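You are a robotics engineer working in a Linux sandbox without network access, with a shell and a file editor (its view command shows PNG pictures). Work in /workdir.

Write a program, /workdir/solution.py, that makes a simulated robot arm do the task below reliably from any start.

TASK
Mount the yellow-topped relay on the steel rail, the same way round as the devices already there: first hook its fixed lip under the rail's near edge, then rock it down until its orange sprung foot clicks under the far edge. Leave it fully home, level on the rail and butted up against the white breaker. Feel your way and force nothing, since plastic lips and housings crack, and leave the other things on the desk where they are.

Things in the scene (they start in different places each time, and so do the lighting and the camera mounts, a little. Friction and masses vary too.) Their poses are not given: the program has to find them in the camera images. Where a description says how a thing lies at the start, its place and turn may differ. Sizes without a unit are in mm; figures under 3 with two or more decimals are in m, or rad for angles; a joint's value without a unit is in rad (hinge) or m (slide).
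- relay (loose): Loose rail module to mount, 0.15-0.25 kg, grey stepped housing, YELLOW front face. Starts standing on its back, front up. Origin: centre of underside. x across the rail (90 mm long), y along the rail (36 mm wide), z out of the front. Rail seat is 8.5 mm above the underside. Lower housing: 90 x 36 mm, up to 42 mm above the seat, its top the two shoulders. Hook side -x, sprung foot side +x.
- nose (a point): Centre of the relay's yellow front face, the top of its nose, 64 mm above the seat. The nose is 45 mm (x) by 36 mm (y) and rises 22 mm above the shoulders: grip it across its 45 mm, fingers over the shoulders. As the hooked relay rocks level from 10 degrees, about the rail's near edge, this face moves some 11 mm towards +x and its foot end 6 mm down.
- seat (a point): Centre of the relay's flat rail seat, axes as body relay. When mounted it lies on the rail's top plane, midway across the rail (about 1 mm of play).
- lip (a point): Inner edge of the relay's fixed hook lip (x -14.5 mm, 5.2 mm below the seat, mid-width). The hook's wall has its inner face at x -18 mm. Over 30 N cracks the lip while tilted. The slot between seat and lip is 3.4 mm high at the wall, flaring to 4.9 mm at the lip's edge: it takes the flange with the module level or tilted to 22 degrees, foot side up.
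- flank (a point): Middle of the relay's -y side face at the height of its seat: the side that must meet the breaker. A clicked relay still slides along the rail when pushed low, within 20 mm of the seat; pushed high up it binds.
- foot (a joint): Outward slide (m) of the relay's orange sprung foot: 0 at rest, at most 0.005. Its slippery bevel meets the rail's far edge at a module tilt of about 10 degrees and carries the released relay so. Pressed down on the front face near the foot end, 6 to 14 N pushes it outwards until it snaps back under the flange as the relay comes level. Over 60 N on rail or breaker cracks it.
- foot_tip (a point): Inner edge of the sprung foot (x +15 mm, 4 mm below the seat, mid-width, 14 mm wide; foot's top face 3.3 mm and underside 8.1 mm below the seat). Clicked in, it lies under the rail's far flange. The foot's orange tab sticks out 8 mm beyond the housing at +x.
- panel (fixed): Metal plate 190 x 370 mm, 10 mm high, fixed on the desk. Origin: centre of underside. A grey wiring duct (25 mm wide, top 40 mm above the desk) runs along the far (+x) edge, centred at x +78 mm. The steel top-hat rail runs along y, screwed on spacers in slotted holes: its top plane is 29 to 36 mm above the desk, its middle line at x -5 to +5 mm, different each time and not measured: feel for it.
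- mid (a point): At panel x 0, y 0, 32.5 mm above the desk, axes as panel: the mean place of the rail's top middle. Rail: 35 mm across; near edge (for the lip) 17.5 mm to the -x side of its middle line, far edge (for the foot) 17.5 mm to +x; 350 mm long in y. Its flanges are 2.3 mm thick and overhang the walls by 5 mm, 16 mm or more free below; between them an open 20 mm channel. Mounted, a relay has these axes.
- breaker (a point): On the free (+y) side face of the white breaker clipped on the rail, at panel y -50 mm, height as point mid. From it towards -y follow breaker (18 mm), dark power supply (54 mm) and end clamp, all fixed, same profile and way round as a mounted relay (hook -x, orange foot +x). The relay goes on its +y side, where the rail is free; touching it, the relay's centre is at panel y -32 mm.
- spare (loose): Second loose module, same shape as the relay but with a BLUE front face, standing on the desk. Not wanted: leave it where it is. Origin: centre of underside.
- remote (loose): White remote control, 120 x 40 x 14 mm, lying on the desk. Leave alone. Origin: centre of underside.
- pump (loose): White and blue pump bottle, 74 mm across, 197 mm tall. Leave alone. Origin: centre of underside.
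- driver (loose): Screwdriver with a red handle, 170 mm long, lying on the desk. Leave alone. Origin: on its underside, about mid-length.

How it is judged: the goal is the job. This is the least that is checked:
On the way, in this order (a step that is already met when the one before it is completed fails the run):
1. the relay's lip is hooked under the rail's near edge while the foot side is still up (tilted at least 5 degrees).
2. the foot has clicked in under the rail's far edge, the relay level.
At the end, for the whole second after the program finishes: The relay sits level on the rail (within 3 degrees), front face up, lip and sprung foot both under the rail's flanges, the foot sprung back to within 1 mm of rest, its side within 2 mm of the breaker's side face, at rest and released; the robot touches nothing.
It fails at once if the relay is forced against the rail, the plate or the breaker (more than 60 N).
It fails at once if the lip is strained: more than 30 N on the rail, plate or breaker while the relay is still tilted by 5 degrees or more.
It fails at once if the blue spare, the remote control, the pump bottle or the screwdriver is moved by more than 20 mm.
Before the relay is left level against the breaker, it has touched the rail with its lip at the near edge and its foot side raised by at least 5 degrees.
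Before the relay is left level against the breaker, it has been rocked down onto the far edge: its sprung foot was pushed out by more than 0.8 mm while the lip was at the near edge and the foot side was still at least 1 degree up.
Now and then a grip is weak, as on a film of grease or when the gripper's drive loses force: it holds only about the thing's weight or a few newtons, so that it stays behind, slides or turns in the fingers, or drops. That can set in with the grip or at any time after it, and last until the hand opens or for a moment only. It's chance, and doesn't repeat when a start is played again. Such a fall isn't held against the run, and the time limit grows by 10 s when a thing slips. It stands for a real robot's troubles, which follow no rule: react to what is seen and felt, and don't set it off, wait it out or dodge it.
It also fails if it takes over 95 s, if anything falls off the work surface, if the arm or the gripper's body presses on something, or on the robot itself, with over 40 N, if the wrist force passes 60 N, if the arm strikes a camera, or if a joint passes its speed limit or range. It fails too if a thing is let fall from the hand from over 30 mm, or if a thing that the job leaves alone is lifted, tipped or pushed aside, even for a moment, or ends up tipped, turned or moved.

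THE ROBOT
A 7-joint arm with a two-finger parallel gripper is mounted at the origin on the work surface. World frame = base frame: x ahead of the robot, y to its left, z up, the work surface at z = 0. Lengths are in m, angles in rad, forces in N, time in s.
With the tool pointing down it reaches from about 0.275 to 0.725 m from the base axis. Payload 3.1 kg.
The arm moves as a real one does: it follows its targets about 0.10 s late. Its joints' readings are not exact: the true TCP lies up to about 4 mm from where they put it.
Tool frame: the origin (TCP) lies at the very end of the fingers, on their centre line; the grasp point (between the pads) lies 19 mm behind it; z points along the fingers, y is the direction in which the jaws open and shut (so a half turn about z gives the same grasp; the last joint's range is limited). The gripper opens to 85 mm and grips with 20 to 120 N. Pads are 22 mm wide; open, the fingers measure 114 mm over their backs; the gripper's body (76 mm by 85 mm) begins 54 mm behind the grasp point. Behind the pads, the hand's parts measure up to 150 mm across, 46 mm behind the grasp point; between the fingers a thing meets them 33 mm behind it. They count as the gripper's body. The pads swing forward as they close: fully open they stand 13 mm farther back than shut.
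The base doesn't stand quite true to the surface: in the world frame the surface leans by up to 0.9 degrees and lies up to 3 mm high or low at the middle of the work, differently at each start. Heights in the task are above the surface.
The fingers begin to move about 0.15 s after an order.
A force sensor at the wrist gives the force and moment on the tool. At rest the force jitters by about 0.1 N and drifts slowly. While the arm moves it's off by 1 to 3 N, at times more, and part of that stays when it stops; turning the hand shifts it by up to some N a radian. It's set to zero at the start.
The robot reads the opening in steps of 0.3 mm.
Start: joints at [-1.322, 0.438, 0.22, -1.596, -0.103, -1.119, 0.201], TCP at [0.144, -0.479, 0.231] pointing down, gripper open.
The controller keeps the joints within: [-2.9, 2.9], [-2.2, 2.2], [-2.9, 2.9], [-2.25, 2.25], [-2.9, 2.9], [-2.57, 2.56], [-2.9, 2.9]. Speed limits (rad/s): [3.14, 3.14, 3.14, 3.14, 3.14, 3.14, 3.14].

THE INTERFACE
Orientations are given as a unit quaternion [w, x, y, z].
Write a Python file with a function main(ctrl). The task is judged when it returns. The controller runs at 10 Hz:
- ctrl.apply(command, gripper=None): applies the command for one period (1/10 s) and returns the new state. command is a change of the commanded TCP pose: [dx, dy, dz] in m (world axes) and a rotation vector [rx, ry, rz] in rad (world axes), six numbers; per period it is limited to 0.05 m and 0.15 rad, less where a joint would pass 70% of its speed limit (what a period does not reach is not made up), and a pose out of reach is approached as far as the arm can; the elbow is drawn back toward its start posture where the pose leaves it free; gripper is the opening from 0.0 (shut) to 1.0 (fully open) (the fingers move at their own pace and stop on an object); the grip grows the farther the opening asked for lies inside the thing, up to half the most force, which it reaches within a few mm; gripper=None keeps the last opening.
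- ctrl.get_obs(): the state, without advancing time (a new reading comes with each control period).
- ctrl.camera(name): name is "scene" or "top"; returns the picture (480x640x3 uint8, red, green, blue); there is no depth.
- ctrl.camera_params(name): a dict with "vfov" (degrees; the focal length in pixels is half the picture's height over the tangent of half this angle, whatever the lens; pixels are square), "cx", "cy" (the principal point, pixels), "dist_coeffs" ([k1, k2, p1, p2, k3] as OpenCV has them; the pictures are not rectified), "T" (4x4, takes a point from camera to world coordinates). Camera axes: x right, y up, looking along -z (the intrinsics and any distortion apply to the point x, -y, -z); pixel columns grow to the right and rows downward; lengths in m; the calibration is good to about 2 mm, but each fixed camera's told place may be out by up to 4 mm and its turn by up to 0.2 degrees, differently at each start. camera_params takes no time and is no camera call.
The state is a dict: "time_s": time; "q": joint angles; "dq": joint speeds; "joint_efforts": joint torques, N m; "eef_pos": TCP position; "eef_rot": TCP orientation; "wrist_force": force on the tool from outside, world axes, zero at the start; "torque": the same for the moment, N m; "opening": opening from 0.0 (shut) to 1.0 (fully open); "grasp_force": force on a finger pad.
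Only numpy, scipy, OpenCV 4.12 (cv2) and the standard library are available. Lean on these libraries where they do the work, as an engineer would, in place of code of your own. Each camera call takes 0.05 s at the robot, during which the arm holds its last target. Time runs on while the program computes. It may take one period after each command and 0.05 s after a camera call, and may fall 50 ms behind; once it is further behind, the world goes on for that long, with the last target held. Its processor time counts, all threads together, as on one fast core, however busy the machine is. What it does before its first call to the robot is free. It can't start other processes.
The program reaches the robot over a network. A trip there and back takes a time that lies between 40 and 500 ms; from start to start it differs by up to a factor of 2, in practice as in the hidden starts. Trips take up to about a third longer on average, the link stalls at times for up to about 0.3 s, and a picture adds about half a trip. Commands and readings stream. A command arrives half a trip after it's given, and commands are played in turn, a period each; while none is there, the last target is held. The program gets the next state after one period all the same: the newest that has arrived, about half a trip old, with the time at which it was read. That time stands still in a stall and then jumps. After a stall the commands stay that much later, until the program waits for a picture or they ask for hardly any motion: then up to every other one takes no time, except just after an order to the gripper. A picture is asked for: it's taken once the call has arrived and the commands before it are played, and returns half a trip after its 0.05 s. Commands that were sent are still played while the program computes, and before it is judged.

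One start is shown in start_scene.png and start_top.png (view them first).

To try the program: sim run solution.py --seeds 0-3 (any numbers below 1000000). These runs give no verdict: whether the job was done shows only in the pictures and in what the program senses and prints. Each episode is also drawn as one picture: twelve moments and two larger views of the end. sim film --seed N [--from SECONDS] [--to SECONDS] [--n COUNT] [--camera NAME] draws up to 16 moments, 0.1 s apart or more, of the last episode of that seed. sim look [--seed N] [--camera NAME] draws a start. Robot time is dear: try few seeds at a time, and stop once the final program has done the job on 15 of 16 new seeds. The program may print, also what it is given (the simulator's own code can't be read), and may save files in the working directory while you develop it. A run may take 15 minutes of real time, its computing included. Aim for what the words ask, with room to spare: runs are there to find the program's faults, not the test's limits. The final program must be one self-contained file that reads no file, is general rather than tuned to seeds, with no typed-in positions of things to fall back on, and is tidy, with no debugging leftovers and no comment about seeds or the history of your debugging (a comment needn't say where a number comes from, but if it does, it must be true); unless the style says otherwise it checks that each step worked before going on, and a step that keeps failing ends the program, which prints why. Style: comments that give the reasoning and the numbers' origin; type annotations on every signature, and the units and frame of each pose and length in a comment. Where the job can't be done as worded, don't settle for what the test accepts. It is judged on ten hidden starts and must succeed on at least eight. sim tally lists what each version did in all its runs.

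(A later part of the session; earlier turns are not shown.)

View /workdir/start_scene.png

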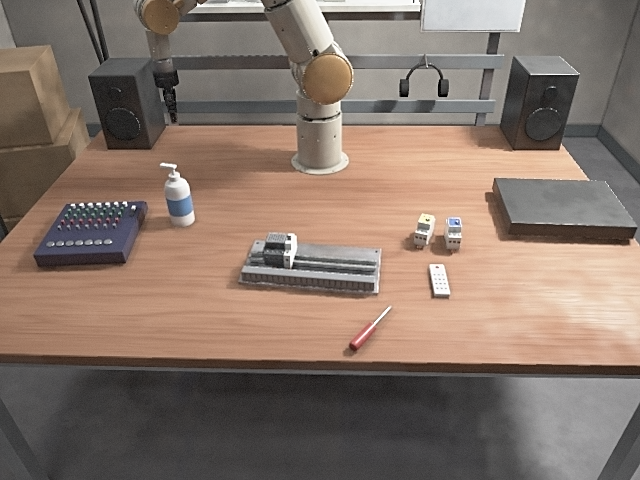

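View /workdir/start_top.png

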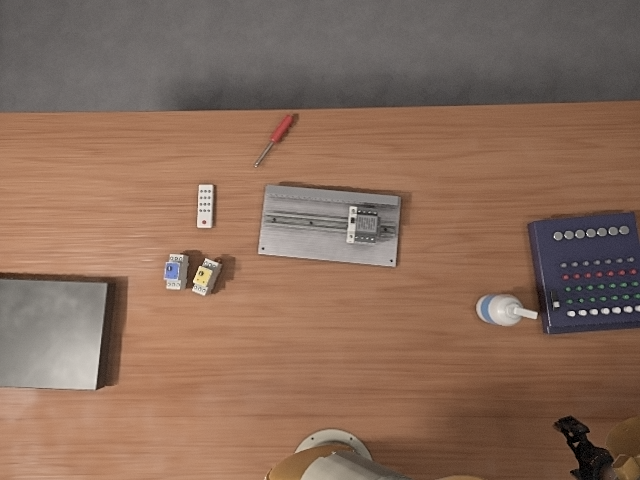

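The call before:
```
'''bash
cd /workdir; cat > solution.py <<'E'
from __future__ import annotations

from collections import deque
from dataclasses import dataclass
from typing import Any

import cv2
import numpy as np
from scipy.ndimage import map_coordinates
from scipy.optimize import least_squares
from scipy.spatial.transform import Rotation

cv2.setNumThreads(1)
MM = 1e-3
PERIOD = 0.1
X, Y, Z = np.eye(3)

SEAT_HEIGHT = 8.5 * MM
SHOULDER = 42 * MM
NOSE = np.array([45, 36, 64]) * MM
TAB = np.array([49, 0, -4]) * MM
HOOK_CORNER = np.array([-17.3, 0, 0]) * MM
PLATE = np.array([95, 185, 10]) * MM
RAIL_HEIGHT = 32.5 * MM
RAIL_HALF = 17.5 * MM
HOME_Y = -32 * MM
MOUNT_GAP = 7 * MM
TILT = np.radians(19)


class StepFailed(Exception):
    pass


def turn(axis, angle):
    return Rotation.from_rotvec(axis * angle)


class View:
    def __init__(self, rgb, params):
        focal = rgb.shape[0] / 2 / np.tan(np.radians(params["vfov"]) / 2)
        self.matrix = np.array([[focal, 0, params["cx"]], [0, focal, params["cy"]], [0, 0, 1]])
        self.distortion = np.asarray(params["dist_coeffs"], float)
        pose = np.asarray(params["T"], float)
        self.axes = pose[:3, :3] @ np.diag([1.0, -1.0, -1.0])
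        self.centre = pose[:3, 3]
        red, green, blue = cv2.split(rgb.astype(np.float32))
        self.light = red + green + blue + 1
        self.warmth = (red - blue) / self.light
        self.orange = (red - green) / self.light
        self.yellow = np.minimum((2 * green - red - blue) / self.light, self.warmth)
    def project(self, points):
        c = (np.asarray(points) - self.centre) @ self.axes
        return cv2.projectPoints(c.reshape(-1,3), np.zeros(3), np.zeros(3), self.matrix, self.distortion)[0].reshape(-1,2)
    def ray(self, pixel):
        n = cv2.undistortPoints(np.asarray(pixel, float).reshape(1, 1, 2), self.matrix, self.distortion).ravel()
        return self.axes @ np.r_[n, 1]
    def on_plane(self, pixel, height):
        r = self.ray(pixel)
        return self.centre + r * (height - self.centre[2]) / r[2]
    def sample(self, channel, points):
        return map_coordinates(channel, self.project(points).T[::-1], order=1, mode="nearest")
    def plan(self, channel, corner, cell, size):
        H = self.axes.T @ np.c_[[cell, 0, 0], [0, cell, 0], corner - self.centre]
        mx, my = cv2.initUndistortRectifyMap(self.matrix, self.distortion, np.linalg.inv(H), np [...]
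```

hook 31.8 -19.7 -21.6 80.8 |e 0.6 -0.1 -0.0 |t 19.0 19.0 0.0 |F -0.7 -1.1 -2.5 |T -0.02 0.50 -0.01 | 43.6 62.6
hook 31.9 -19.5 -21.6 80.9 |e 0.6 -0.1 -0.0 |t 19.0 19.0 0.0 |F -0.7 -1.0 -2.4 |T -0.02 0.51 0.00 | 43.6 62.6
hook 31.9 -19.3 -21.6 80.9 |e 0.6 -0.1 -0.0 |t 19.0 19.0 0.0 |F -0.8 -1.2 -2.5 |T -0.02 0.52 0.01 | 43.6 62.6
hook 32.0 -19.1 -21.6 81.0 |e 0.6 -0.1 -0.0 |t 19.0 19.0 0.0 |F -0.5 -1.4 -2.5 |T -0.01 0.50 0.00 | 43.6 62.6
hook 32.1 -18.9 -21.6 81.1 |e 0.6 -0.1 -0.0 |t 19.0 19.0 0.0 |F -0.4 -1.3 -2.3 |T -0.02 0.52 -0.01 | 43.6 62.6
hook 32.2 -18.7 -21.6 81.2 |e 0.6 -0.1 -0.0 |t 19.0 19.0 0.0 |F -0.4 -1.3 -2.7 |T -0.02 0.51 0.00 | 43.6 62.6
hook 32.4 -18.5 -21.6 81.2 |e 0.6 -0.1 -0.0 |t 19.0 19.0 0.0 |F -0.9 -1.2 -2.7 |T -0.02 0.50 0.00 | 43.6 62.6
hook 32.5 -18.3 -21.6 81.3 |e 0.6 -0.1 -0.1 |t 19.0 19.0 0.0 |F -0.4 -1.3 -2.8 |T -0.03 0.50 0.00 | 43.6 62.6
hook 32.5 -18.1 -21.6 81.4 |e 0.6 -0.1 -0.0 |t 19.0 19.0 0.0 |F -0.5 -1.4 -2.4 |T -0.04 0.50 0.01 | 43.6 62.6
hook 32.6 -18.1 -21.7 81.0 |e 0.9 -0.0 0.4 |t 19.0 19.0 0.0 |F -0.5 -1.6 -2.5 |T -0.03 0.53 0.01 | 43.6 62.6
hook 32.7 -17.9 -21.7 81.1 |e 0.9 -0.0 0.4 |t 19.0 19.0 0.0 |F -0.5 -1.0 -2.4 |T -0.03 0.54 -0.00 | 43.6 62.6
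hook 32.8 -17.7 -21.7 81.2 |e 0.8 -0.0 0.4 |t 19.0 19.0 0.0 |F -0.5 -1.3 -2.5 |T -0.03 0.53 0.01 | 43.6 62.6
hook 33.0 -17.4 -21.7 81.2 |e 0.8 -0.0 0.4 |t 19.0 19.0 0.0 |F -0.5 -1.3 -2.5 |T -0.03 0.50 0.01 | 43.6 62.6
hook 33.0 -17.2 -21.7 81.3 |e 0.8 -0.0 0.4 |t 19.0 19.0 0.0 |F -0.6 -1.2 -2.2 |T -0.02 0.51 -0.00 | 43.6 62.6
hook 33.1 -17.0 -21.7 81.4 |e 0.8 -0.0 0.4 |t 19.0 19.0 0.0 |F -0.4 -1.2 -2.3 |T -0.02 0.51 0.00 | 43.6 62.6
hook 33.2 -16.8 -21.7 81.5 |e 0.8 -0.0 0.4 |t 19.0 19.0 0.0 |F -0.5 -1.2 -2.3 |T -0.01 0.51 0.00 | 43.6 62.6
hook 33.4 -16.6 -21.7 81.5 |e 0.8 -0.0 0.4 |t 19.0 19.0 0.0 |F -0.2 -1.3 -2.4 |T -0.02 0.51 0.01 | 43.6 62.6
hook 33.5 -16.4 -21.7 81.6 |e 0.8 -0.0 0.4 |t 19.0 19.0 0.0 |F -0.7 -1.1 -2.3 |T -0.02 0.49 -0.00 | 43.6 62.6
hook 33.5 -16.2 -21.7 81.7 |e 0.8 -0.0 0.4 |t 19.0 19.0 0.0 |F -0.5 -1.2 -2.5 |T -0.01 0.51 -0.01 | 43.6 62.6
hook 33.6 -16.0 -21.7 81.8 |e 0.8 -0.0 0.4 |t 19.0 19.0 0.0 |F -0.5 -1.1 -2.4 |T -0.02 0.50 -0.01 | 43.6 62.6
hook 33.8 -15.8 -21.7 81.8 |e 0.8 -0.0 0.4 |t 19.0 19.0 0.0 |F -0.4 -1.4 -2.6 |T -0.02 0.51 -0.00 | 43.6 62.6
hook 33.9 -15.6 -21.7 81.9 |e 0.8 -0.0 0.4 |t 19.0 19.0 0.0 |F -0.5 -1.5 -2.5 |T -0.03 0.51 0.00 | 43.6 62.6
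hook 34.0 -15.4 -21.7 82.0 |e 0.8 -0.0 0.4 |t 19.0 19.0 0.0 |F -0.6 -1.4 -2.3 |T -0.02 0.51 -0.00 | 43.6 62.6
hook 34.0 -15.1 -21.7 82.1 |e 0.8 -0.0 0.4 |t 19.0 19.0 0.0 |F -0.7 -1.4 -2.3 |T -0.02 0.50 -0.01 | 43.6 62.6
hook 34.1 -14.9 -21.7 82.1 |e 0.8 -0.0 0.4 |t 19.0 19.0 0.0 |F -0.2 -1.2 -2.5 |T -0.02 0.51 0.00 | 43.6 62.6
hook 34.2 -14.7 -21.7 82.2 |e 0.8 -0.0 0.4 |t 19.0 19.0 0.0 |F -0.6 -1.5 -2.4 |T -0.01 0.51 -0.00 | 43.6 62.6
hook 34.4 -14.5 -21.7 82.3 |e 0.8 -0.0 0.4 |t 19.0 19.0 0.0 |F -0.2 -1.3 -2.6 |T -0.02 0.49 0.00 | 43.6 62.6
hook 34.5 -14.3 -21.7 82.3 |e 0.8 -0.0 0.4 |t 19.0 19.0 0.0 |F -0.6 -1.5 -2.6 |T -0.03 0.51 0.00 | 43.6 62.6
hook 34.5 -14.1 -21.7 82.4 |e 0.8 -0.0 0.4 |t 19.0 19.0 0.0 |F -0.6 -1.0 -2.1 |T -0.02 0.51 -0.01 | 43.6 62.6
< truncated lines 146-213 >
...-2.3 -21.8 81.2 |e 1.0 -0.0 -0.2 |t 4.8 6.1 0.0 |F 3.5 -1.3 -2.5 |T -0.03 -0.80 0.03 | 43.6 62.4
rock 41.5 -2.3 -21.8 80.9 |e 1.3 -0.0 -0.0 |t 4.5 5.7 0.0 |F 3.4 -1.4 -1.9 |T -0.01 -0.80 0.03 | 43.6 62.4
rock 41.5 -2.0 -21.8 80.8 |e 1.3 -0.0 -0.1 |t 4.2 5.4 0.0 |F 3.0 -1.2 -1.5 |T 0.01 -0.78 0.01 | 43.6 62.4
rock 41.6 -1.6 -21.8 80.8 |e 1.2 -0.0 -0.2 |t 3.9 5.1 0.0 |F 2.8 -1.3 -2.0 |T -0.00 -0.78 0.04 | 43.6 62.4
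rock 41.8 -1.3 -21.8 80.8 |e 1.2 -0.0 -0.2 |t 3.5 4.8 0.0 |F 2.8 -0.9 -1.8 |T -0.01 -0.77 0.04 | 43.6 62.4
rock 41.9 -1.0 -21.8 80.7 |e 1.2 -0.0 -0.2 |t 3.2 4.4 0.0 |F 2.4 -1.3 -2.0 |T -0.01 -0.78 0.02 | 43.6 62.4
rock 42.0 -0.7 -21.8 80.7 |e 1.1 -0.0 -0.3 |t 2.9 4.1 0.0 |F 3.0 -1.6 -1.8 |T -0.02 -0.78 0.02 | 43.6 62.4
rock 42.0 -0.4 -21.8 80.6 |e 1.1 -0.0 -0.3 |t 2.6 3.8 0.0 |F 3.0 -1.2 -2.1 |T -0.03 -0.78 0.02 | 43.6 62.4
rock 42.1 -0.1 -21.8 80.5 |e 1.1 0.0 -0.3 |t 2.3 3.5 0.0 |F 2.9 -1.2 -1.8 |T -0.03 -0.79 0.03 | 43.6 62.4
rock 42.2 0.2 -21.8 80.4 |e 1.1 -0.0 -0.3 |t 1.9 3.2 0.0 |F 3.2 -1.4 -2.0 |T -0.02 -0.79 0.03 | 43.6 62.5
rock 42.4 -0.0 -21.8 80.0 |e 1.6 0.0 0.1 |t 1.6 2.8 0.0 |F 2.4 -1.5 0.4 |T 0.07 -0.58 0.03 | 43.6 63.7
rock 42.5 0.2 -21.8 79.9 |e 1.7 -0.0 -0.0 |t 1.3 2.4 0.0 |F -0.1 -1.6 -3.7 |T -0.01 -0.25 0.03 | 43.6 63.1
rock 42.5 -0.1 -21.9 79.8 |e 2.2 0.1 0.0 |t 1.0 2.0 -0.0 |F -0.6 -1.2 -1.5 |T 0.02 0.04 0.01 | 43.6 63.3
rock 42.6 0.5 -21.9 79.8 |e 1.9 0.1 -0.0 |t 0.6 1.8 -0.0 |F -0.4 -1.7 -2.4 |T -0.03 0.07 0.01 | 43.6 63.3
rock 42.8 1.1 -21.9 79.8 |e 1.5 0.1 -0.1 |t 0.3 1.5 -0.0 |F -0.7 -1.2 -2.7 |T -0.04 0.06 0.01 | 43.6 63.3
rock 42.9 1.6 -21.8 79.7 |e 1.3 0.0 -0.2 |t 0.0 1.2 -0.0 |F -0.4 -1.2 -2.3 |T -0.02 0.05 0.02 | 43.6 63.3
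rock 42.9 1.9 -21.8 79.7 |e 0.9 0.0 -0.2 |t 0.0 0.9 0.0 |F -0.8 -1.1 -2.6 |T -0.02 0.07 0.02 | 43.6 63.3
rock 43.0 2.3 -21.8 79.6 |e 0.6 0.0 -0.1 |t 0.0 0.6 0.0 |F -0.5 -1.1 -2.4 |T -0.02 0.05 0.01 | 43.6 63.3
rock 43.1 2.6 -21.8 79.5 |e 0.3 0.0 -0.0 |t 0.0 0.3 0.0 |F -0.5 -1.2 -2.4 |T -0.04 0.02 0.01 | 43.6 63.3
rock 43.2 3.1 -21.8 79.5 |e -0.2 0.0 0.0 |t 0.0 0.0 0.0 |F -0.6 -1.4 -1.5 |T -0.01 0.05 -0.00 | 43.6 63.5
rock 43.4 3.2 -21.8 79.5 |e -0.3 0.0 0.0 |t 0.0 0.0 0.0 |F -1.3 -1.2 -0.6 |T -0.04 0.20 0.02 | 43.6 63.5
rock 43.5 3.2 -21.8 79.5 |e -0.4 0.0 0.1 |t 0.0 -0.0 0.0 |F -2.4 -1.3 0.8 |T -0.07 0.44 0.03 | 43.6 63.5
press 43.5 3.3 -21.8 79.4 |e -0.4 0.0 -0.0 |t 0.0 -0.0 -0.0 |F -4.0 -1.6 2.7 |T -0.07 0.81 0.05 | 43.6 63.8
press 43.6 3.3 -21.8 79.4 |e -0.5 0.0 -0.1 |t 0.0 -0.0 -0.0 |F -5.9 -1.5 5.1 |T -0.08 1.21 0.06 | 43.6 64.1
press 43.8 3.3 -21.8 79.4 |e -0.5 0.0 -0.2 |t 0.0 -0.0 -0.0 |F -6.8 -1.5 8.5 |T -0.02 1.36 0.06 | 43.6 64.5
press 43.9 3.3 -21.9 79.4 |e -0.5 0.1 -0.2 |t 0.0 -0.1 -0.0 |F -7.2 -1.1 12.1 |T 0.03 1.52 0.06 | 43.6 65.0
press 43.9 3.3 -21.9 79.4 |e -0.5 0.1 -0.3 |t 0.0 -0.1 -0.0 |F -7.3 -1.2 12.9 |T 0.05 1.54 0.04 | 43.6 65.1
press 44.0 3.4 -21.9 79.4 |e -0.5 0.1 -0.3 |t 0.0 -0.1 -0.0 |F -8.5 -0.8 18.3 |T 0.16 1.80 0.07 | 43.6 65.9
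press 44.1 3.4 -21.9 79.4 |e -0.5 0.1 -0.2 |t 0.0 -0.1 -0.0 |F -9.1 -0.4 21.1 |T 0.22 1.95 0.06 | 43.6 66.2
press 44.2 3.4 -21.9 79.3 |e -0.5 0.1 -0.2 |t 0.0 -0.1 -0.0 |F -9.8 -0.2 24.1 |T 0.26 2.08 0.05 | 43.6 66.6
press 44.4 3.4 -21.9 79.3 |e -0.5 0.1 -0.2 |t 0.0 -0.1 -0.0 |F -10.6 -0.1 26.6 |T 0.31 2.22 0.05 | 43.6 66.9
press 44.4 3.4 -21.9 79.3 |e -0.5 0.1 -0.2 |t 0.0 -0.1 -0.1 |F -11.2 0.4 28.9 |T 0.36 2.35 0.05 | 43.6 67.2
press 44.5 3.4 -21.9 79.3 |e -0.5 0.1 -0.2 |t 0.0 -0.1 -0.1 |F -11.8 0.2 31.5 |T 0.38 2.48 0.05 | 43.6 67.5
ease 44.6 3.4 -21.9 79.3 |e -0.0 0.0 0.1 |t 0.0 -0.1 -0.1 |F -12.4 0.3 34.1 |T 0.43 2.62 0.06 | 43.6 67.8
ease 44.8 3.4 -21.9 79.3 |e -0.0 0.0 0.1 |t 0.0 -0.1 -0.1 |F -13.2 0.6 35.6 |T 0.43 2.72 0.04 | 43.6 68.0
ease 44.9 3.4 -21.9 79.3 |e -0.0 0.0 0.1 |t 0.0 -0.1 -0.1 |F -11.9 0.7 32.6 |T 0.40 2.51 0.05 | 43.6 67.8
ease 44.9 3.4 -21.9 79.3 |e -0.0 0.0 0.1 |t 0.0 -0.1 -0.1 |F -12.4 0.4 32.9 |T 0.39 2.61 0.04 | 43.6 67.7
ease 45.0 3.4 -21.9 79.3 |e -0.0 0.0 0.1 |t 0.0 -0.1 -0.1 |F -11.8 0.8 33.0 |T 0.48 2.47 0.04 | 43.6 67.7
ease 45.1 3.4 -21.9 79.3 |e -0.1 0.0 0.1 |t 0.0 -0.1 -0.1 |F -12.7 0.8 33.8 |T 0.50 2.61 0.03 | 43.6 67.8
open 45.2 3.4 -21.9 79.3 |e -0.1 0.0 0.1 |t 0.0 -0.2 -0.1 |F -13.0 1.0 34.8 |T 0.50 2.74 0.05 | 43.6 67.9
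open 45.3 3.4 -21.9 79.3 |e -0.1 0.0 0.1 |t 0.0 -0.2 -0.1 |F -13.2 0.6 32.9 |T 0.44 2.78 0.05 | 43.6 67.9
open 45.5 3.4 -21.9 79.3 |e -0.1 0.0 0.0 |t 0.0 -0.2 -0.1 |F -12.8 0.5 31.5 |T 0.45 2.74 0.06 | 43.6 67.5
open 45.5 3.4 -21.9 79.3 |e -0.1 0.0 0.0 |t 0.0 -0.2 -0.1 |F -12.6 0.6 31.5 |T 0.45 2.67 0.05 | 43.6 67.5
open 45.6 3.7 -21.6 77.9 |e -0.3 -0.3 1.5 |t 0.0 -0.1 -0.0 |F -1.0 -0.9 -0.3 |T -0.04 0.06 0.02 | 49.4 0.0
open 45.8 3.8 -21.9 78.4 |e -0.4 -0.0 1.0 |t 0.0 -0.1 -0.0 |F 0.5 -0.8 1.0 |T -0.00 -0.08 0.02 | 56.1 0.0
push 49.8 3.4 14.3 36.9 |e -0.1 0.5 0.0 |t 0.0 -0.0 -20.0 |F -0.7 -0.9 0.3 |T 0.28 0.03 -0.00 | 56.1 0.0
push 49.9 3.4 14.3 36.9 |e -0.1 0.2 0.0 |t 0.0 -0.0 -20.0 |F -0.5 -1.2 0.6 |T 0.26 0.03 -0.00 | 56.1 0.0
push 50.0 3.3 14.7 36.7 |e 0.0 -0.5 0.1 |t 0.0 -0.0 -20.0 |F -0.5 -1.1 0.3 |T 0.29 0.04 0.01 | 56.1 0.0
push 50.1 3.3 14.8 36.7 |e 0.0 -0.9 0.2 |t 0.0 -0.0 -20.0 |F -0.4 -1.0 0.1 |T 0.29 0.03 0.01 | 56.1 0.0
push 50.2 3.0 14.7 36.5 |e 0.4 -1.1 0.3 |t 0.0 -0.1 -20.0 |F -0.8 -1.4 0.5 |T 0.28 0.04 0.01 | 56.1 0.0
push 50.3 2.9 14.7 36.3 |e 0.4 -1.4 0.6 |t 0.0 -0.0 -20.0 |F -0.4 -1.2 0.3 |T 0.29 0.03 0.01 | 56.1 0.0
push 50.4 3.1 14.0 36.2 |e 0.3 -1.0 0.6 |t 0.0 -0.1 -20.0 |F -0.3 -1.2 0.1 |T 0.28 0.02 0.02 | 56.1 0.0
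push 50.5 3.0 13.6 36.1 |e 0.4 -0.9 0.8 |t 0.0 -0.1 -20.0 |F -0.5 -1.1 0.2 |T 0.29 0.04 0.01 | 56.1 0.0
push 50.6 2.9 13.3 35.9 |e 0.5 -0.9 0.9 |t 0.0 -0.1 -20.0 |F -0.6 -1.3 0.2 |T 0.28 0.03 0.01 | 56.1 0.0
push 50.7 2.8 13.1 35.8 |e 0.6 -0.9 1.1 |t 0.0 -0.1 -20.0 |F -0.4 -1.0 0.1 |T 0.29 0.03 -0.01 | 56.1 0.0
push 50.7 2.7 13.0 35.7 |e 0.6 -1.1 1.1 |t 0.0 -0.1 -20.0 |F -0.7 -1.2 0.3 |T 0.29 0.05 0.01 | 56.1 0.0
push 50.9 2.8 12.5 35.6 |e 0.6 -0.6 1.3 |t 0.0 -0.1 -20.0 |F -0.7 -1.3 0.1 |T 0.29 0.03 0.00 | 56.1 0.0
push 51.0 2.8 12.3 35.8 |e 0.5 -0.7 1.0 |t 0.0 -0.1 -20.0 |F -0.4 -0.9 0.2 |T 0.28 0.05 0.00 | 56.1 0.0
push 51.1 3.2 12.4 36.4 |e 0.2 -1.1 0.5 |t 0.0 -0.0 -20.0 |F -0.4 -1.3 -0.2 |T 0.28 0.03 0.01 | 56.1 0.0
push 51.2 3.3 12.2 36.6 |e 0.1 -1.3 0.3 |t 0.0 -0.0 -20.0 |F -0.6 -1.2 0.3 |T 0.27 0.02 0.02 | 56.1 0.0
push 51.3 3.3 12.2 36.6 |e 0.1 -1.5 0.2 |t 0.0 -0.0 -20.0 |F -0.7 -1.1 0.4 |T 0.28 0.03 0.00 | 56.1 0.0
push 51.4 3.2 12.0 36.6 |e 0.1 -1.6 0.2 |t 0.0 -0.0 -20.0 |F -0.6 -1.1 0.2 |T 0.29 0.03 0.01 | 56.1 0.0
push 51.5 3.2 11.7 36.6 |e 0.1 -1.7 0.2 |t 0.0 -0.0 -19.9 |F -0.5 -1.0 0.2 |T 0.28 0.04 0.00 | 56.1 0.0
push 51.6 3.3 11.4 36.7 |e 0.0 -1.7 0.2 |t 0.0 -0.0 -20.0 |F -0.0 -1.0 0.2 |T 0.27 0.02 -0.00 | 56.1 0.0
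push 51.7 3.3 11.2 36.7 |e 0.0 -1.8 0.2 |t 0.0 -0.0 -20.0 |F -0.5 -1.2 0.4 |T 0.28 0.03 -0.01 | 56.1 0.0
push 51.8 3.3 11.0 36.6 |e 0.0 -1.9 0.2 |t 0.0 -0.0 -19.9 |F -0.4 -1.0 0.1 |T 0.29 0.02 -0.00 | 56.1 0.0
push 51.9 3.3 10.8 36.6 |e 0.1 -2.0 0.3 |t 0.0 -0.0 -19.9 |F -0.6 -1.0 0.3 |T 0.30 0.03 0.00 | 56.1 0.0
push 52.0 3.3 10.1 36.7 |e 0.0 -1.5 0.1 |t 0.0 -0.0 -20.0 |F -0.3 -1.6 0.5 |T 0.27 0.03 0.01 | 56.1 0.0
push 52.1 3.4 9.6 36.8 |e 0.0 -1.3 0.1 |t 0.0 -0.0 -20.0 |F -0.8 -1.3 -0.1 |T 0.28 0.02 0.01 | 56.1 0.0
push 52.2 3.3 9.3 36.8 |e 0.0 -1.4 0.1 |t 0.0 -0.0 -20.0 |F -0.6 -1.2 0.1 |T 0.27 0.03 -0.01 | 56.1 0.0
push 52.3 3.3 8.9 36.8 |e 0.0 -1.3 0.1 |t 0.0 -0.0 -20.0 |F -0.7 -1.4 -0.0 |T 0.28 0.02 0.01 | 56.1 0.0
push 52.4 3.3 8.6 36.8 |e 0.0 -1.3 0.1 |t 0.0 -0.0 -20.0 |F -0.5 -1.4 0.0 |T 0.28 0.03 0.02 | 56.1 0.0
push 52.5 3.5 8.2 36.9 |e -0.1 -1.2 -0.0 |t 0.0 0.0 -20.0 |F -0.2 -1.2 0.0 |T 0.28 0.03 0.01 | 56.1 0.0
push 52.6 3.5 7.9 36.9 |e -0.1 -1.2 -0.0 |t 0.0 0.0 -20.0 |F -0.4 -1.4 0.1 |T 0.28 0.02 0.02 | 56.1 0.0
push 52.7 3.4 7.6 36.9 |e -0.1 -1.2 -0.0 |t 0.0 0.0 -20.0 |F -0.2 -1.2 -0.2 |T 0.30 0.02 -0.01 | 56.1 0.0
push 52.8 3.4 7.3 36.9 |e -0.1 -1.2 -0.0 |t 0.0 -0.0 -20.0 |F -0.2 -1.1 0.0 |T 0.28 0.01 0.01 | 56.1 0.0
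push 52.9 3.4 7.0 36.9 |e -0.1 -1.2 -0.0 |t 0.0 -0.0 -20.0 |F -0.4 -1.2 0.4 |T 0.28 0.02 0.02 | 56.1 0.0
push 53.0 3.4 6.7 36.9 |e -0.0 -1.2 0.0 |t 0.0 -0.0 -20.0 |F -0.5 -1.0 0.2 |T 0.29 0.04 -0.00 | 56.1 0.0
push 53.1 3.4 6.4 36.9 |e -0.0 -1.2 0.0 |t 0.0 -0.0 -20.0 |F -0.5 -1.1 -0.1 |T 0.30 0.02 0.00 | 56.1 0.0
push 53.2 3.4 6.1 36.8 |e -0.0 -1.2 0.0 |t 0.0 -0.0 -20.0 |F -0.5 -1.3 0.2 |T 0.30 0.02 0.00 | 56.1 0.0
push 53.3 3.4 5.8 36.8 |e -0.0 -1.2 0.0 |t 0.0 -0.0 -20.0 |F -0.3 -1.2 0.0 |T 0.28 0.02 0.01 | 56.1 0.0
push 53.4 3.3 5.5 36.8 |e 0.0 -1.2 0.0 |t 0.0 -0.0 -20.0 |F -0.4 -1.2 -0.1 |T 0.28 0.03 0.01 | 56.1 0.0
push 53.5 3.3 5.2 36.8 |e 0.0 -1.2 0.0 |t 0.0 -0.0 -20.0 |F -0.7 -1.2 0.1 |T 0.28 0.03 0.01 | 56.1 0.0
push 53.6 3.3 4.9 36.8 |e 0.0 -1.2 0.0 |t 0.0 -0.0 -20.0 |F -0.5 -1.2 0.2 |T 0.28 0.02 0.01 | 56.1 0.0
push 53.7 3.5 4.6 36.9 |e -0.1 -1.1 -0.0 |t 0.0 0.0 -20.0 |F -0.4 -1.1 0.1 |T 0.27 0.03 0.01 | 56.1 0.0
push 53.8 3.5 4.3 36.9 |e -0.1 -1.1 -0.0 |t 0.0 0.0 -20.0 |F -0.6 -1.2 0.1 |T 0.29 0.03 0.01 | 56.1 0.0
push 53.9 3.5 4.0 36.9 |e -0.1 -1.1 -0.0 |t 0.0 0.0 -20.0 |F -0.4 -1.4 0.4 |T 0.28 0.03 0.01 | 56.1 0.0
push 54.0 3.4 3.7 36.9 |e -0.1 -1.1 -0.0 |t 0.0 0.0 -20.0 |F -0.5 -1.3 0.2 |T 0.29 0.04 0.02 | 56.1 0.0
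push 54.1 3.4 3.4 36.9 |e -0.1 -1.1 -0.0 |t 0.0 -0.0 -20.0 |F -0.3 -1.3 0.2 |T 0.27 0.03 -0.01 | 56.1 0.0
push 54.2 3.4 3.1 36.9 |e -0.1 -1.2 -0.0 |t 0.0 -0.0 -20.0 |F -0.7 -1.3 0.3 |T 0.27 0.03 -0.01 | 56.1 0.0
push 54.3 3.4 2.8 36.9 |e -0.1 -1.2 -0.0 |t 0.0 -0.0 -20.0 |F -0.5 -1.3 0.4 |T 0.28 0.04 -0.01 | 56.1 0.0
push 54.4 3.4 2.5 36.9 |e -0.1 -1.2 -0.0 |t 0.0 -0.0 -20.0 |F -0.6 -1.4 0.3 |T 0.28 0.04 -0.00 | 56.1 0.0
push 54.5 3.4 2.3 36.9 |e -0.1 -1.2 0.0 |t 0.0 -0.0 -20.0 |F -0.6 -1.0 0.4 |T 0.33 0.05 0.02 | 56.1 0.1
push 54.6 3.5 2.1 36.8 |e -0.1 -1.4 0.0 |t 0.0 0.0 -20.0 |F -0.7 -0.5 0.4 |T 0.39 0.01 0.01 | 56.1 0.3
push 54.7 3.4 1.8 36.8 |e -0.1 -1.4 0.0 |t 0.0 0.0 -20.0 |F -0.5 -0.4 0.3 |T 0.39 0.01 0.00 | 56.1 0.3
push 54.8 3.4 1.4 36.8 |e -0.0 -1.3 0.0 |t 0.0 -0.0 -20.0 |F -0.4 -0.6 0.2 |T 0.39 0.03 0.02 | 56.1 0.3
push 54.9 3.4 1.1 36.8 |e -0.0 -1.2 0.0 |t 0.0 -0.0 -20.0 |F -0.4 -0.5 0.4 |T 0.40 0.02 0.00 | 56.1 0.3
push 55.0 3.4 0.8 36.8 |e -0.0 -1.2 0.0 |t 0.0 -0.0 -20.0 |F -0.8 -0.5 0.2 |T 0.41 0.02 0.01 | 56.1 0.3
push 55.1 3.4 0.4 36.8 |e 0.0 -1.2 0.0 |t 0.0 -0.0 -20.0 |F -0.8 -0.7 0.3 |T 0.39 0.03 0.01 | 56.1 0.3
push 55.2 3.3 0.2 36.8 |e 0.0 -1.2 0.0 |t 0.0 -0.0 -20.0 |F -0.4 -0.5 0.0 |T 0.41 0.02 -0.00 | 56.1 0.3
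push 55.3 3.3 -0.2 36.8 |e 0.0 -1.2 0.0 |t 0.0 -0.0 -20.0 |F -0.7 -0.7 0.2 |T 0.40 0.02 -0.01 | 56.1 0.3
push 55.4 3.3 -0.5 36.8 |e 0.0 -1.2 0.0 |t 0.0 -0.0 -20.0 |F -0.6 -0.3 0.6 |T 0.40 0.02 -0.00 | 56.1 0.3
push 55.5 3.3 -0.8 36.8 |e 0.0 -1.2 0.0 |t 0.0 -0.0 -20.0 |F -0.5 -0.6 0.2 |T 0.39 0.02 0.01 | 56.1 0.3
push 55.6 3.3 -1.0 36.8 |e 0.0 -1.2 0.0 |t 0.0 -0.0 -20.0 |F -0.5 -0.4 0.3 |T 0.39 0.02 0.01 | 56.1 0.3
push 55.7 3.4 -1.5 36.8 |e -0.0 -1.1 0.0 |t 0.0 -0.0 -20.0 |F -0.6 -0.8 0.3 |T 0.39 0.03 -0.00 | 56.1 0.3
push 55.8 3.4 -1.8 36.8 |e -0.1 -1.1 0.0 |t 0.0 -0.0 -20.0 |F -0.5 -0.9 0.0 |T 0.40 0.03 0.00 | 56.1 0.3
push 55.9 3.4 -2.0 36.9 |e -0.1 -1.1 0.0 |t 0.0 -0.0 -20.0 |F -0.6 -0.5 0.0 |T 0.40 0.03 0.02 | 56.1 0.3
push 56.0 3.4 -2.3 36.9 |e -0.1 -1.2 0.0 |t 0.0 -0.0 -20.0 |F -0.7 -1.0 -0.2 |T 0.41 0.03 0.01 | 56.1 0.3
push 56.1 3.4 -2.6 36.9 |e -0.1 -1.1 0.0 |t 0.0 -0.0 -20.0 |F -0.6 -1.0 -0.3 |T 0.41 0.02 0.02 | 56.1 0.2
push 56.2 3.4 -2.9 36.9 |e -0.1 -1.2 0.0 |t 0.0 -0.0 -20.0 |F -0.5 -0.9 -0.5 |T 0.40 0.03 0.00 | 56.1 0.2
push 56.3 3.4 -3.2 36.9 |e -0.1 -1.2 -0.0 |t 0.0 -0.0 -20.0 |F -0.8 -0.9 -0.4 |T 0.42 0.02 0.01 | 56.1 0.2
push 56.4 3.4 -3.5 36.9 |e -0.1 -1.2 0.0 |t 0.0 -0.0 -20.0 |F -0.4 -0.6 -0.3 |T 0.42 0.02 0.00 | 56.1 0.2
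push 56.5 3.4 -3.8 36.9 |e -0.1 -1.2 0.0 |t 0.0 -0.0 -20.0 |F -0.3 -0.9 -0.3 |T 0.41 0.03 0.01 | 56.1 0.2
push 56.6 3.4 -4.1 36.9 |e -0.0 -1.2 0.0 |t 0.0 -0.0 -20.0 |F -0.1 -0.7 -0.1 |T 0.40 0.02 0.00 | 56.1 0.2
push 56.7 3.4 -4.4 36.9 |e -0.0 -1.2 0.0 |t 0.0 -0.0 -20.0 |F -0.4 -0.9 -0.3 |T 0.40 0.03 0.01 | 56.1 0.2
push 56.8 3.4 -4.7 36.9 |e -0.0 -1.2 0.0 |t 0.0 -0.0 -20.0 |F -0.5 -0.7 -0.1 |T 0.41 0.03 0.01 | 56.1 0.2
push 56.9 3.4 -5.0 36.9 |e -0.0 -1.2 0.0 |t 0.0 -0.0 -20.0 |F -1.0 -0.7 -0.2 |T 0.43 0.03 0.02 | 56.1 0.2
push 57.0 3.4 -5.3 36.9 |e -0.0 -1.2 0.0 |t 0.0 -0.0 -20.0 |F -0.7 -0.8 -0.1 |T 0.42 0.03 0.01 | 56.1 0.2
push 57.1 3.4 -5.6 36.9 |e -0.0 -1.2 0.0 |t 0.0 -0.0 -20.0 |F -0.9 -0.7 -0.1 |T 0.42 0.03 0.00 | 56.1 0.2
push 57.2 3.4 -5.7 36.8 |e -0.0 -1.4 0.0 |t 0.0 -0.0 -20.0 |F -0.9 0.0 0.1 |T 0.51 0.08 0.01 | 56.1 0.6
push 57.3 3.4 -5.8 36.8 |e -0.0 -1.6 0.1 |t 0.0 0.0 -20.0 |F -0.9 0.7 0.6 |T 0.62 0.12 -0.00 | 56.1 0.9
push 57.4 3.4 -5.9 36.8 |e -0.0 -1.8 0.1 |t 0.0 0.0 -19.9 |F -1.6 1.4 0.7 |T 0.78 0.18 -0.01 | 56.1 1.4
push 57.5 3.4 -6.0 36.8 |e -0.0 -2.0 0.1 |t 0.0 0.0 -19.9 |F -1.6 2.7 1.0 |T 0.95 0.24 0.00 | 56.1 1.9
push 57.6 3.4 -6.0 36.7 |e -0.1 -2.2 0.1 |t 0.0 0.0 -19.9 |F -2.1 4.0 1.6 |T 1.17 0.32 -0.01 | 56.1 2.6
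push 57.7 3.4 -6.1 36.7 |e -0.1 -2.5 0.1 |t 0.0 0.0 -19.9 |F -2.6 4.9 2.6 |T 1.32 0.41 -0.04 | 56.1 3.2
push 57.8 3.4 -6.1 36.7 |e -0.1 -2.6 0.2 |t 0.0 0.0 -19.9 |F -2.8 5.6 3.0 |T 1.42 0.46 -0.05 | 56.1 3.5
push 57.9 3.4 -6.1 36.7 |e -0.1 -2.7 0.2 |t 0.0 0.0 -19.9 |F -3.2 6.7 3.5 |T 1.52 0.52 -0.09 | 56.1 3.9
push 58.0 3.5 -6.2 36.7 |e -0.1 -2.9 0.2 |t 0.0 0.1 -19.8 |F -3.3 7.2 3.7 |T 1.63 0.58 -0.11 | 56.1 4.3
push 58.1 3.5 -6.2 36.7 |e -0.1 -3.0 0.2 |t 0.0 0.1 -19.8 |F -3.6 7.9 4.1 |T 1.72 0.64 -0.14 | 56.1 4.6
push 58.2 3.5 -6.2 36.7 |e -0.1 -3.1 0.2 |t 0.0 0.1 -19.8 |F -4.0 8.4 4.3 |T 1.78 0.67 -0.17 | 56.1 4.8
push 58.3 3.5 -6.2 36.7 |e -0.1 -3.3 0.2 |t 0.0 0.1 -19.8 |F -4.3 8.6 4.6 |T 1.81 0.71 -0.17 | 56.1 4.9
push 58.4 3.5 -6.2 36.7 |e -0.1 -3.4 0.2 |t 0.0 0.1 -19.8 |F -4.2 9.3 4.8 |T 1.87 0.75 -0.18 | 56.1 5.1
push 58.5 3.5 -6.2 36.7 |e -0.1 -3.5 0.2 |t 0.0 0.1 -19.8 |F -4.5 9.5 5.1 |T 1.92 0.78 -0.21 | 56.1 5.3
push 58.6 3.5 -6.2 36.7 |e -0.1 -3.7 0.2 |t 0.0 0.1 -19.8 |F -4.6 9.6 5.3 |T 1.97 0.80 -0.22 | 56.1 5.5
push 58.7 3.5 -6.2 36.7 |e -0.1 -3.8 0.2 |t 0.0 0.1 -19.8 |F -4.8 10.2 5.5 |T 2.03 0.86 -0.23 | 56.1 5.7
push 58.8 3.5 -6.3 36.7 |e -0.1 -4.0 0.2 |t 0.0 0.1 -19.8 |F -4.8 10.4 6.2 |T 2.09 0.90 -0.24 | 56.1 5.9
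push 58.9 3.5 -6.3 36.7 |e -0.1 -4.1 0.2 |t 0.0 0.1 -19.8 |F -5.0 11.1 6.0 |T 2.15 0.93 -0.28 | 56.1 6.1
push 59.0 3.5 -6.3 36.7 |e -0.1 -4.1 0.2 |t 0.0 0.1 -19.7 |F -5.1 11.6 6.2 |T 2.19 0.95 -0.28 | 56.1 6.3
push 59.1 3.5 -6.3 36.6 |e -0.1 -4.1 0.2 |t 0.0 0.1 -19.7 |F -5.5 12.2 6.4 |T 2.26 0.99 -0.30 | 56.1 6.5
push 59.2 3.5 -6.3 36.6 |e -0.1 -4.1 0.2 |t 0.0 0.1 -19.7 |F -5.7 12.5 7.1 |T 2.31 1.03 -0.32 | 56.1 6.7
push 59.3 3.5 -6.3 36.6 |e -0.2 -4.1 0.2 |t 0.0 0.1 -19.7 |F -6.0 12.6 7.0 |T 2.35 1.05 -0.32 | 56.1 6.8
push 59.4 3.5 -6.3 36.6 |e -0.2 -4.1 0.2 |t 0.0 0.1 -19.7 |F -5.8 12.7 7.1 |T 2.34 1.06 -0.33 | 56.1 6.8
```

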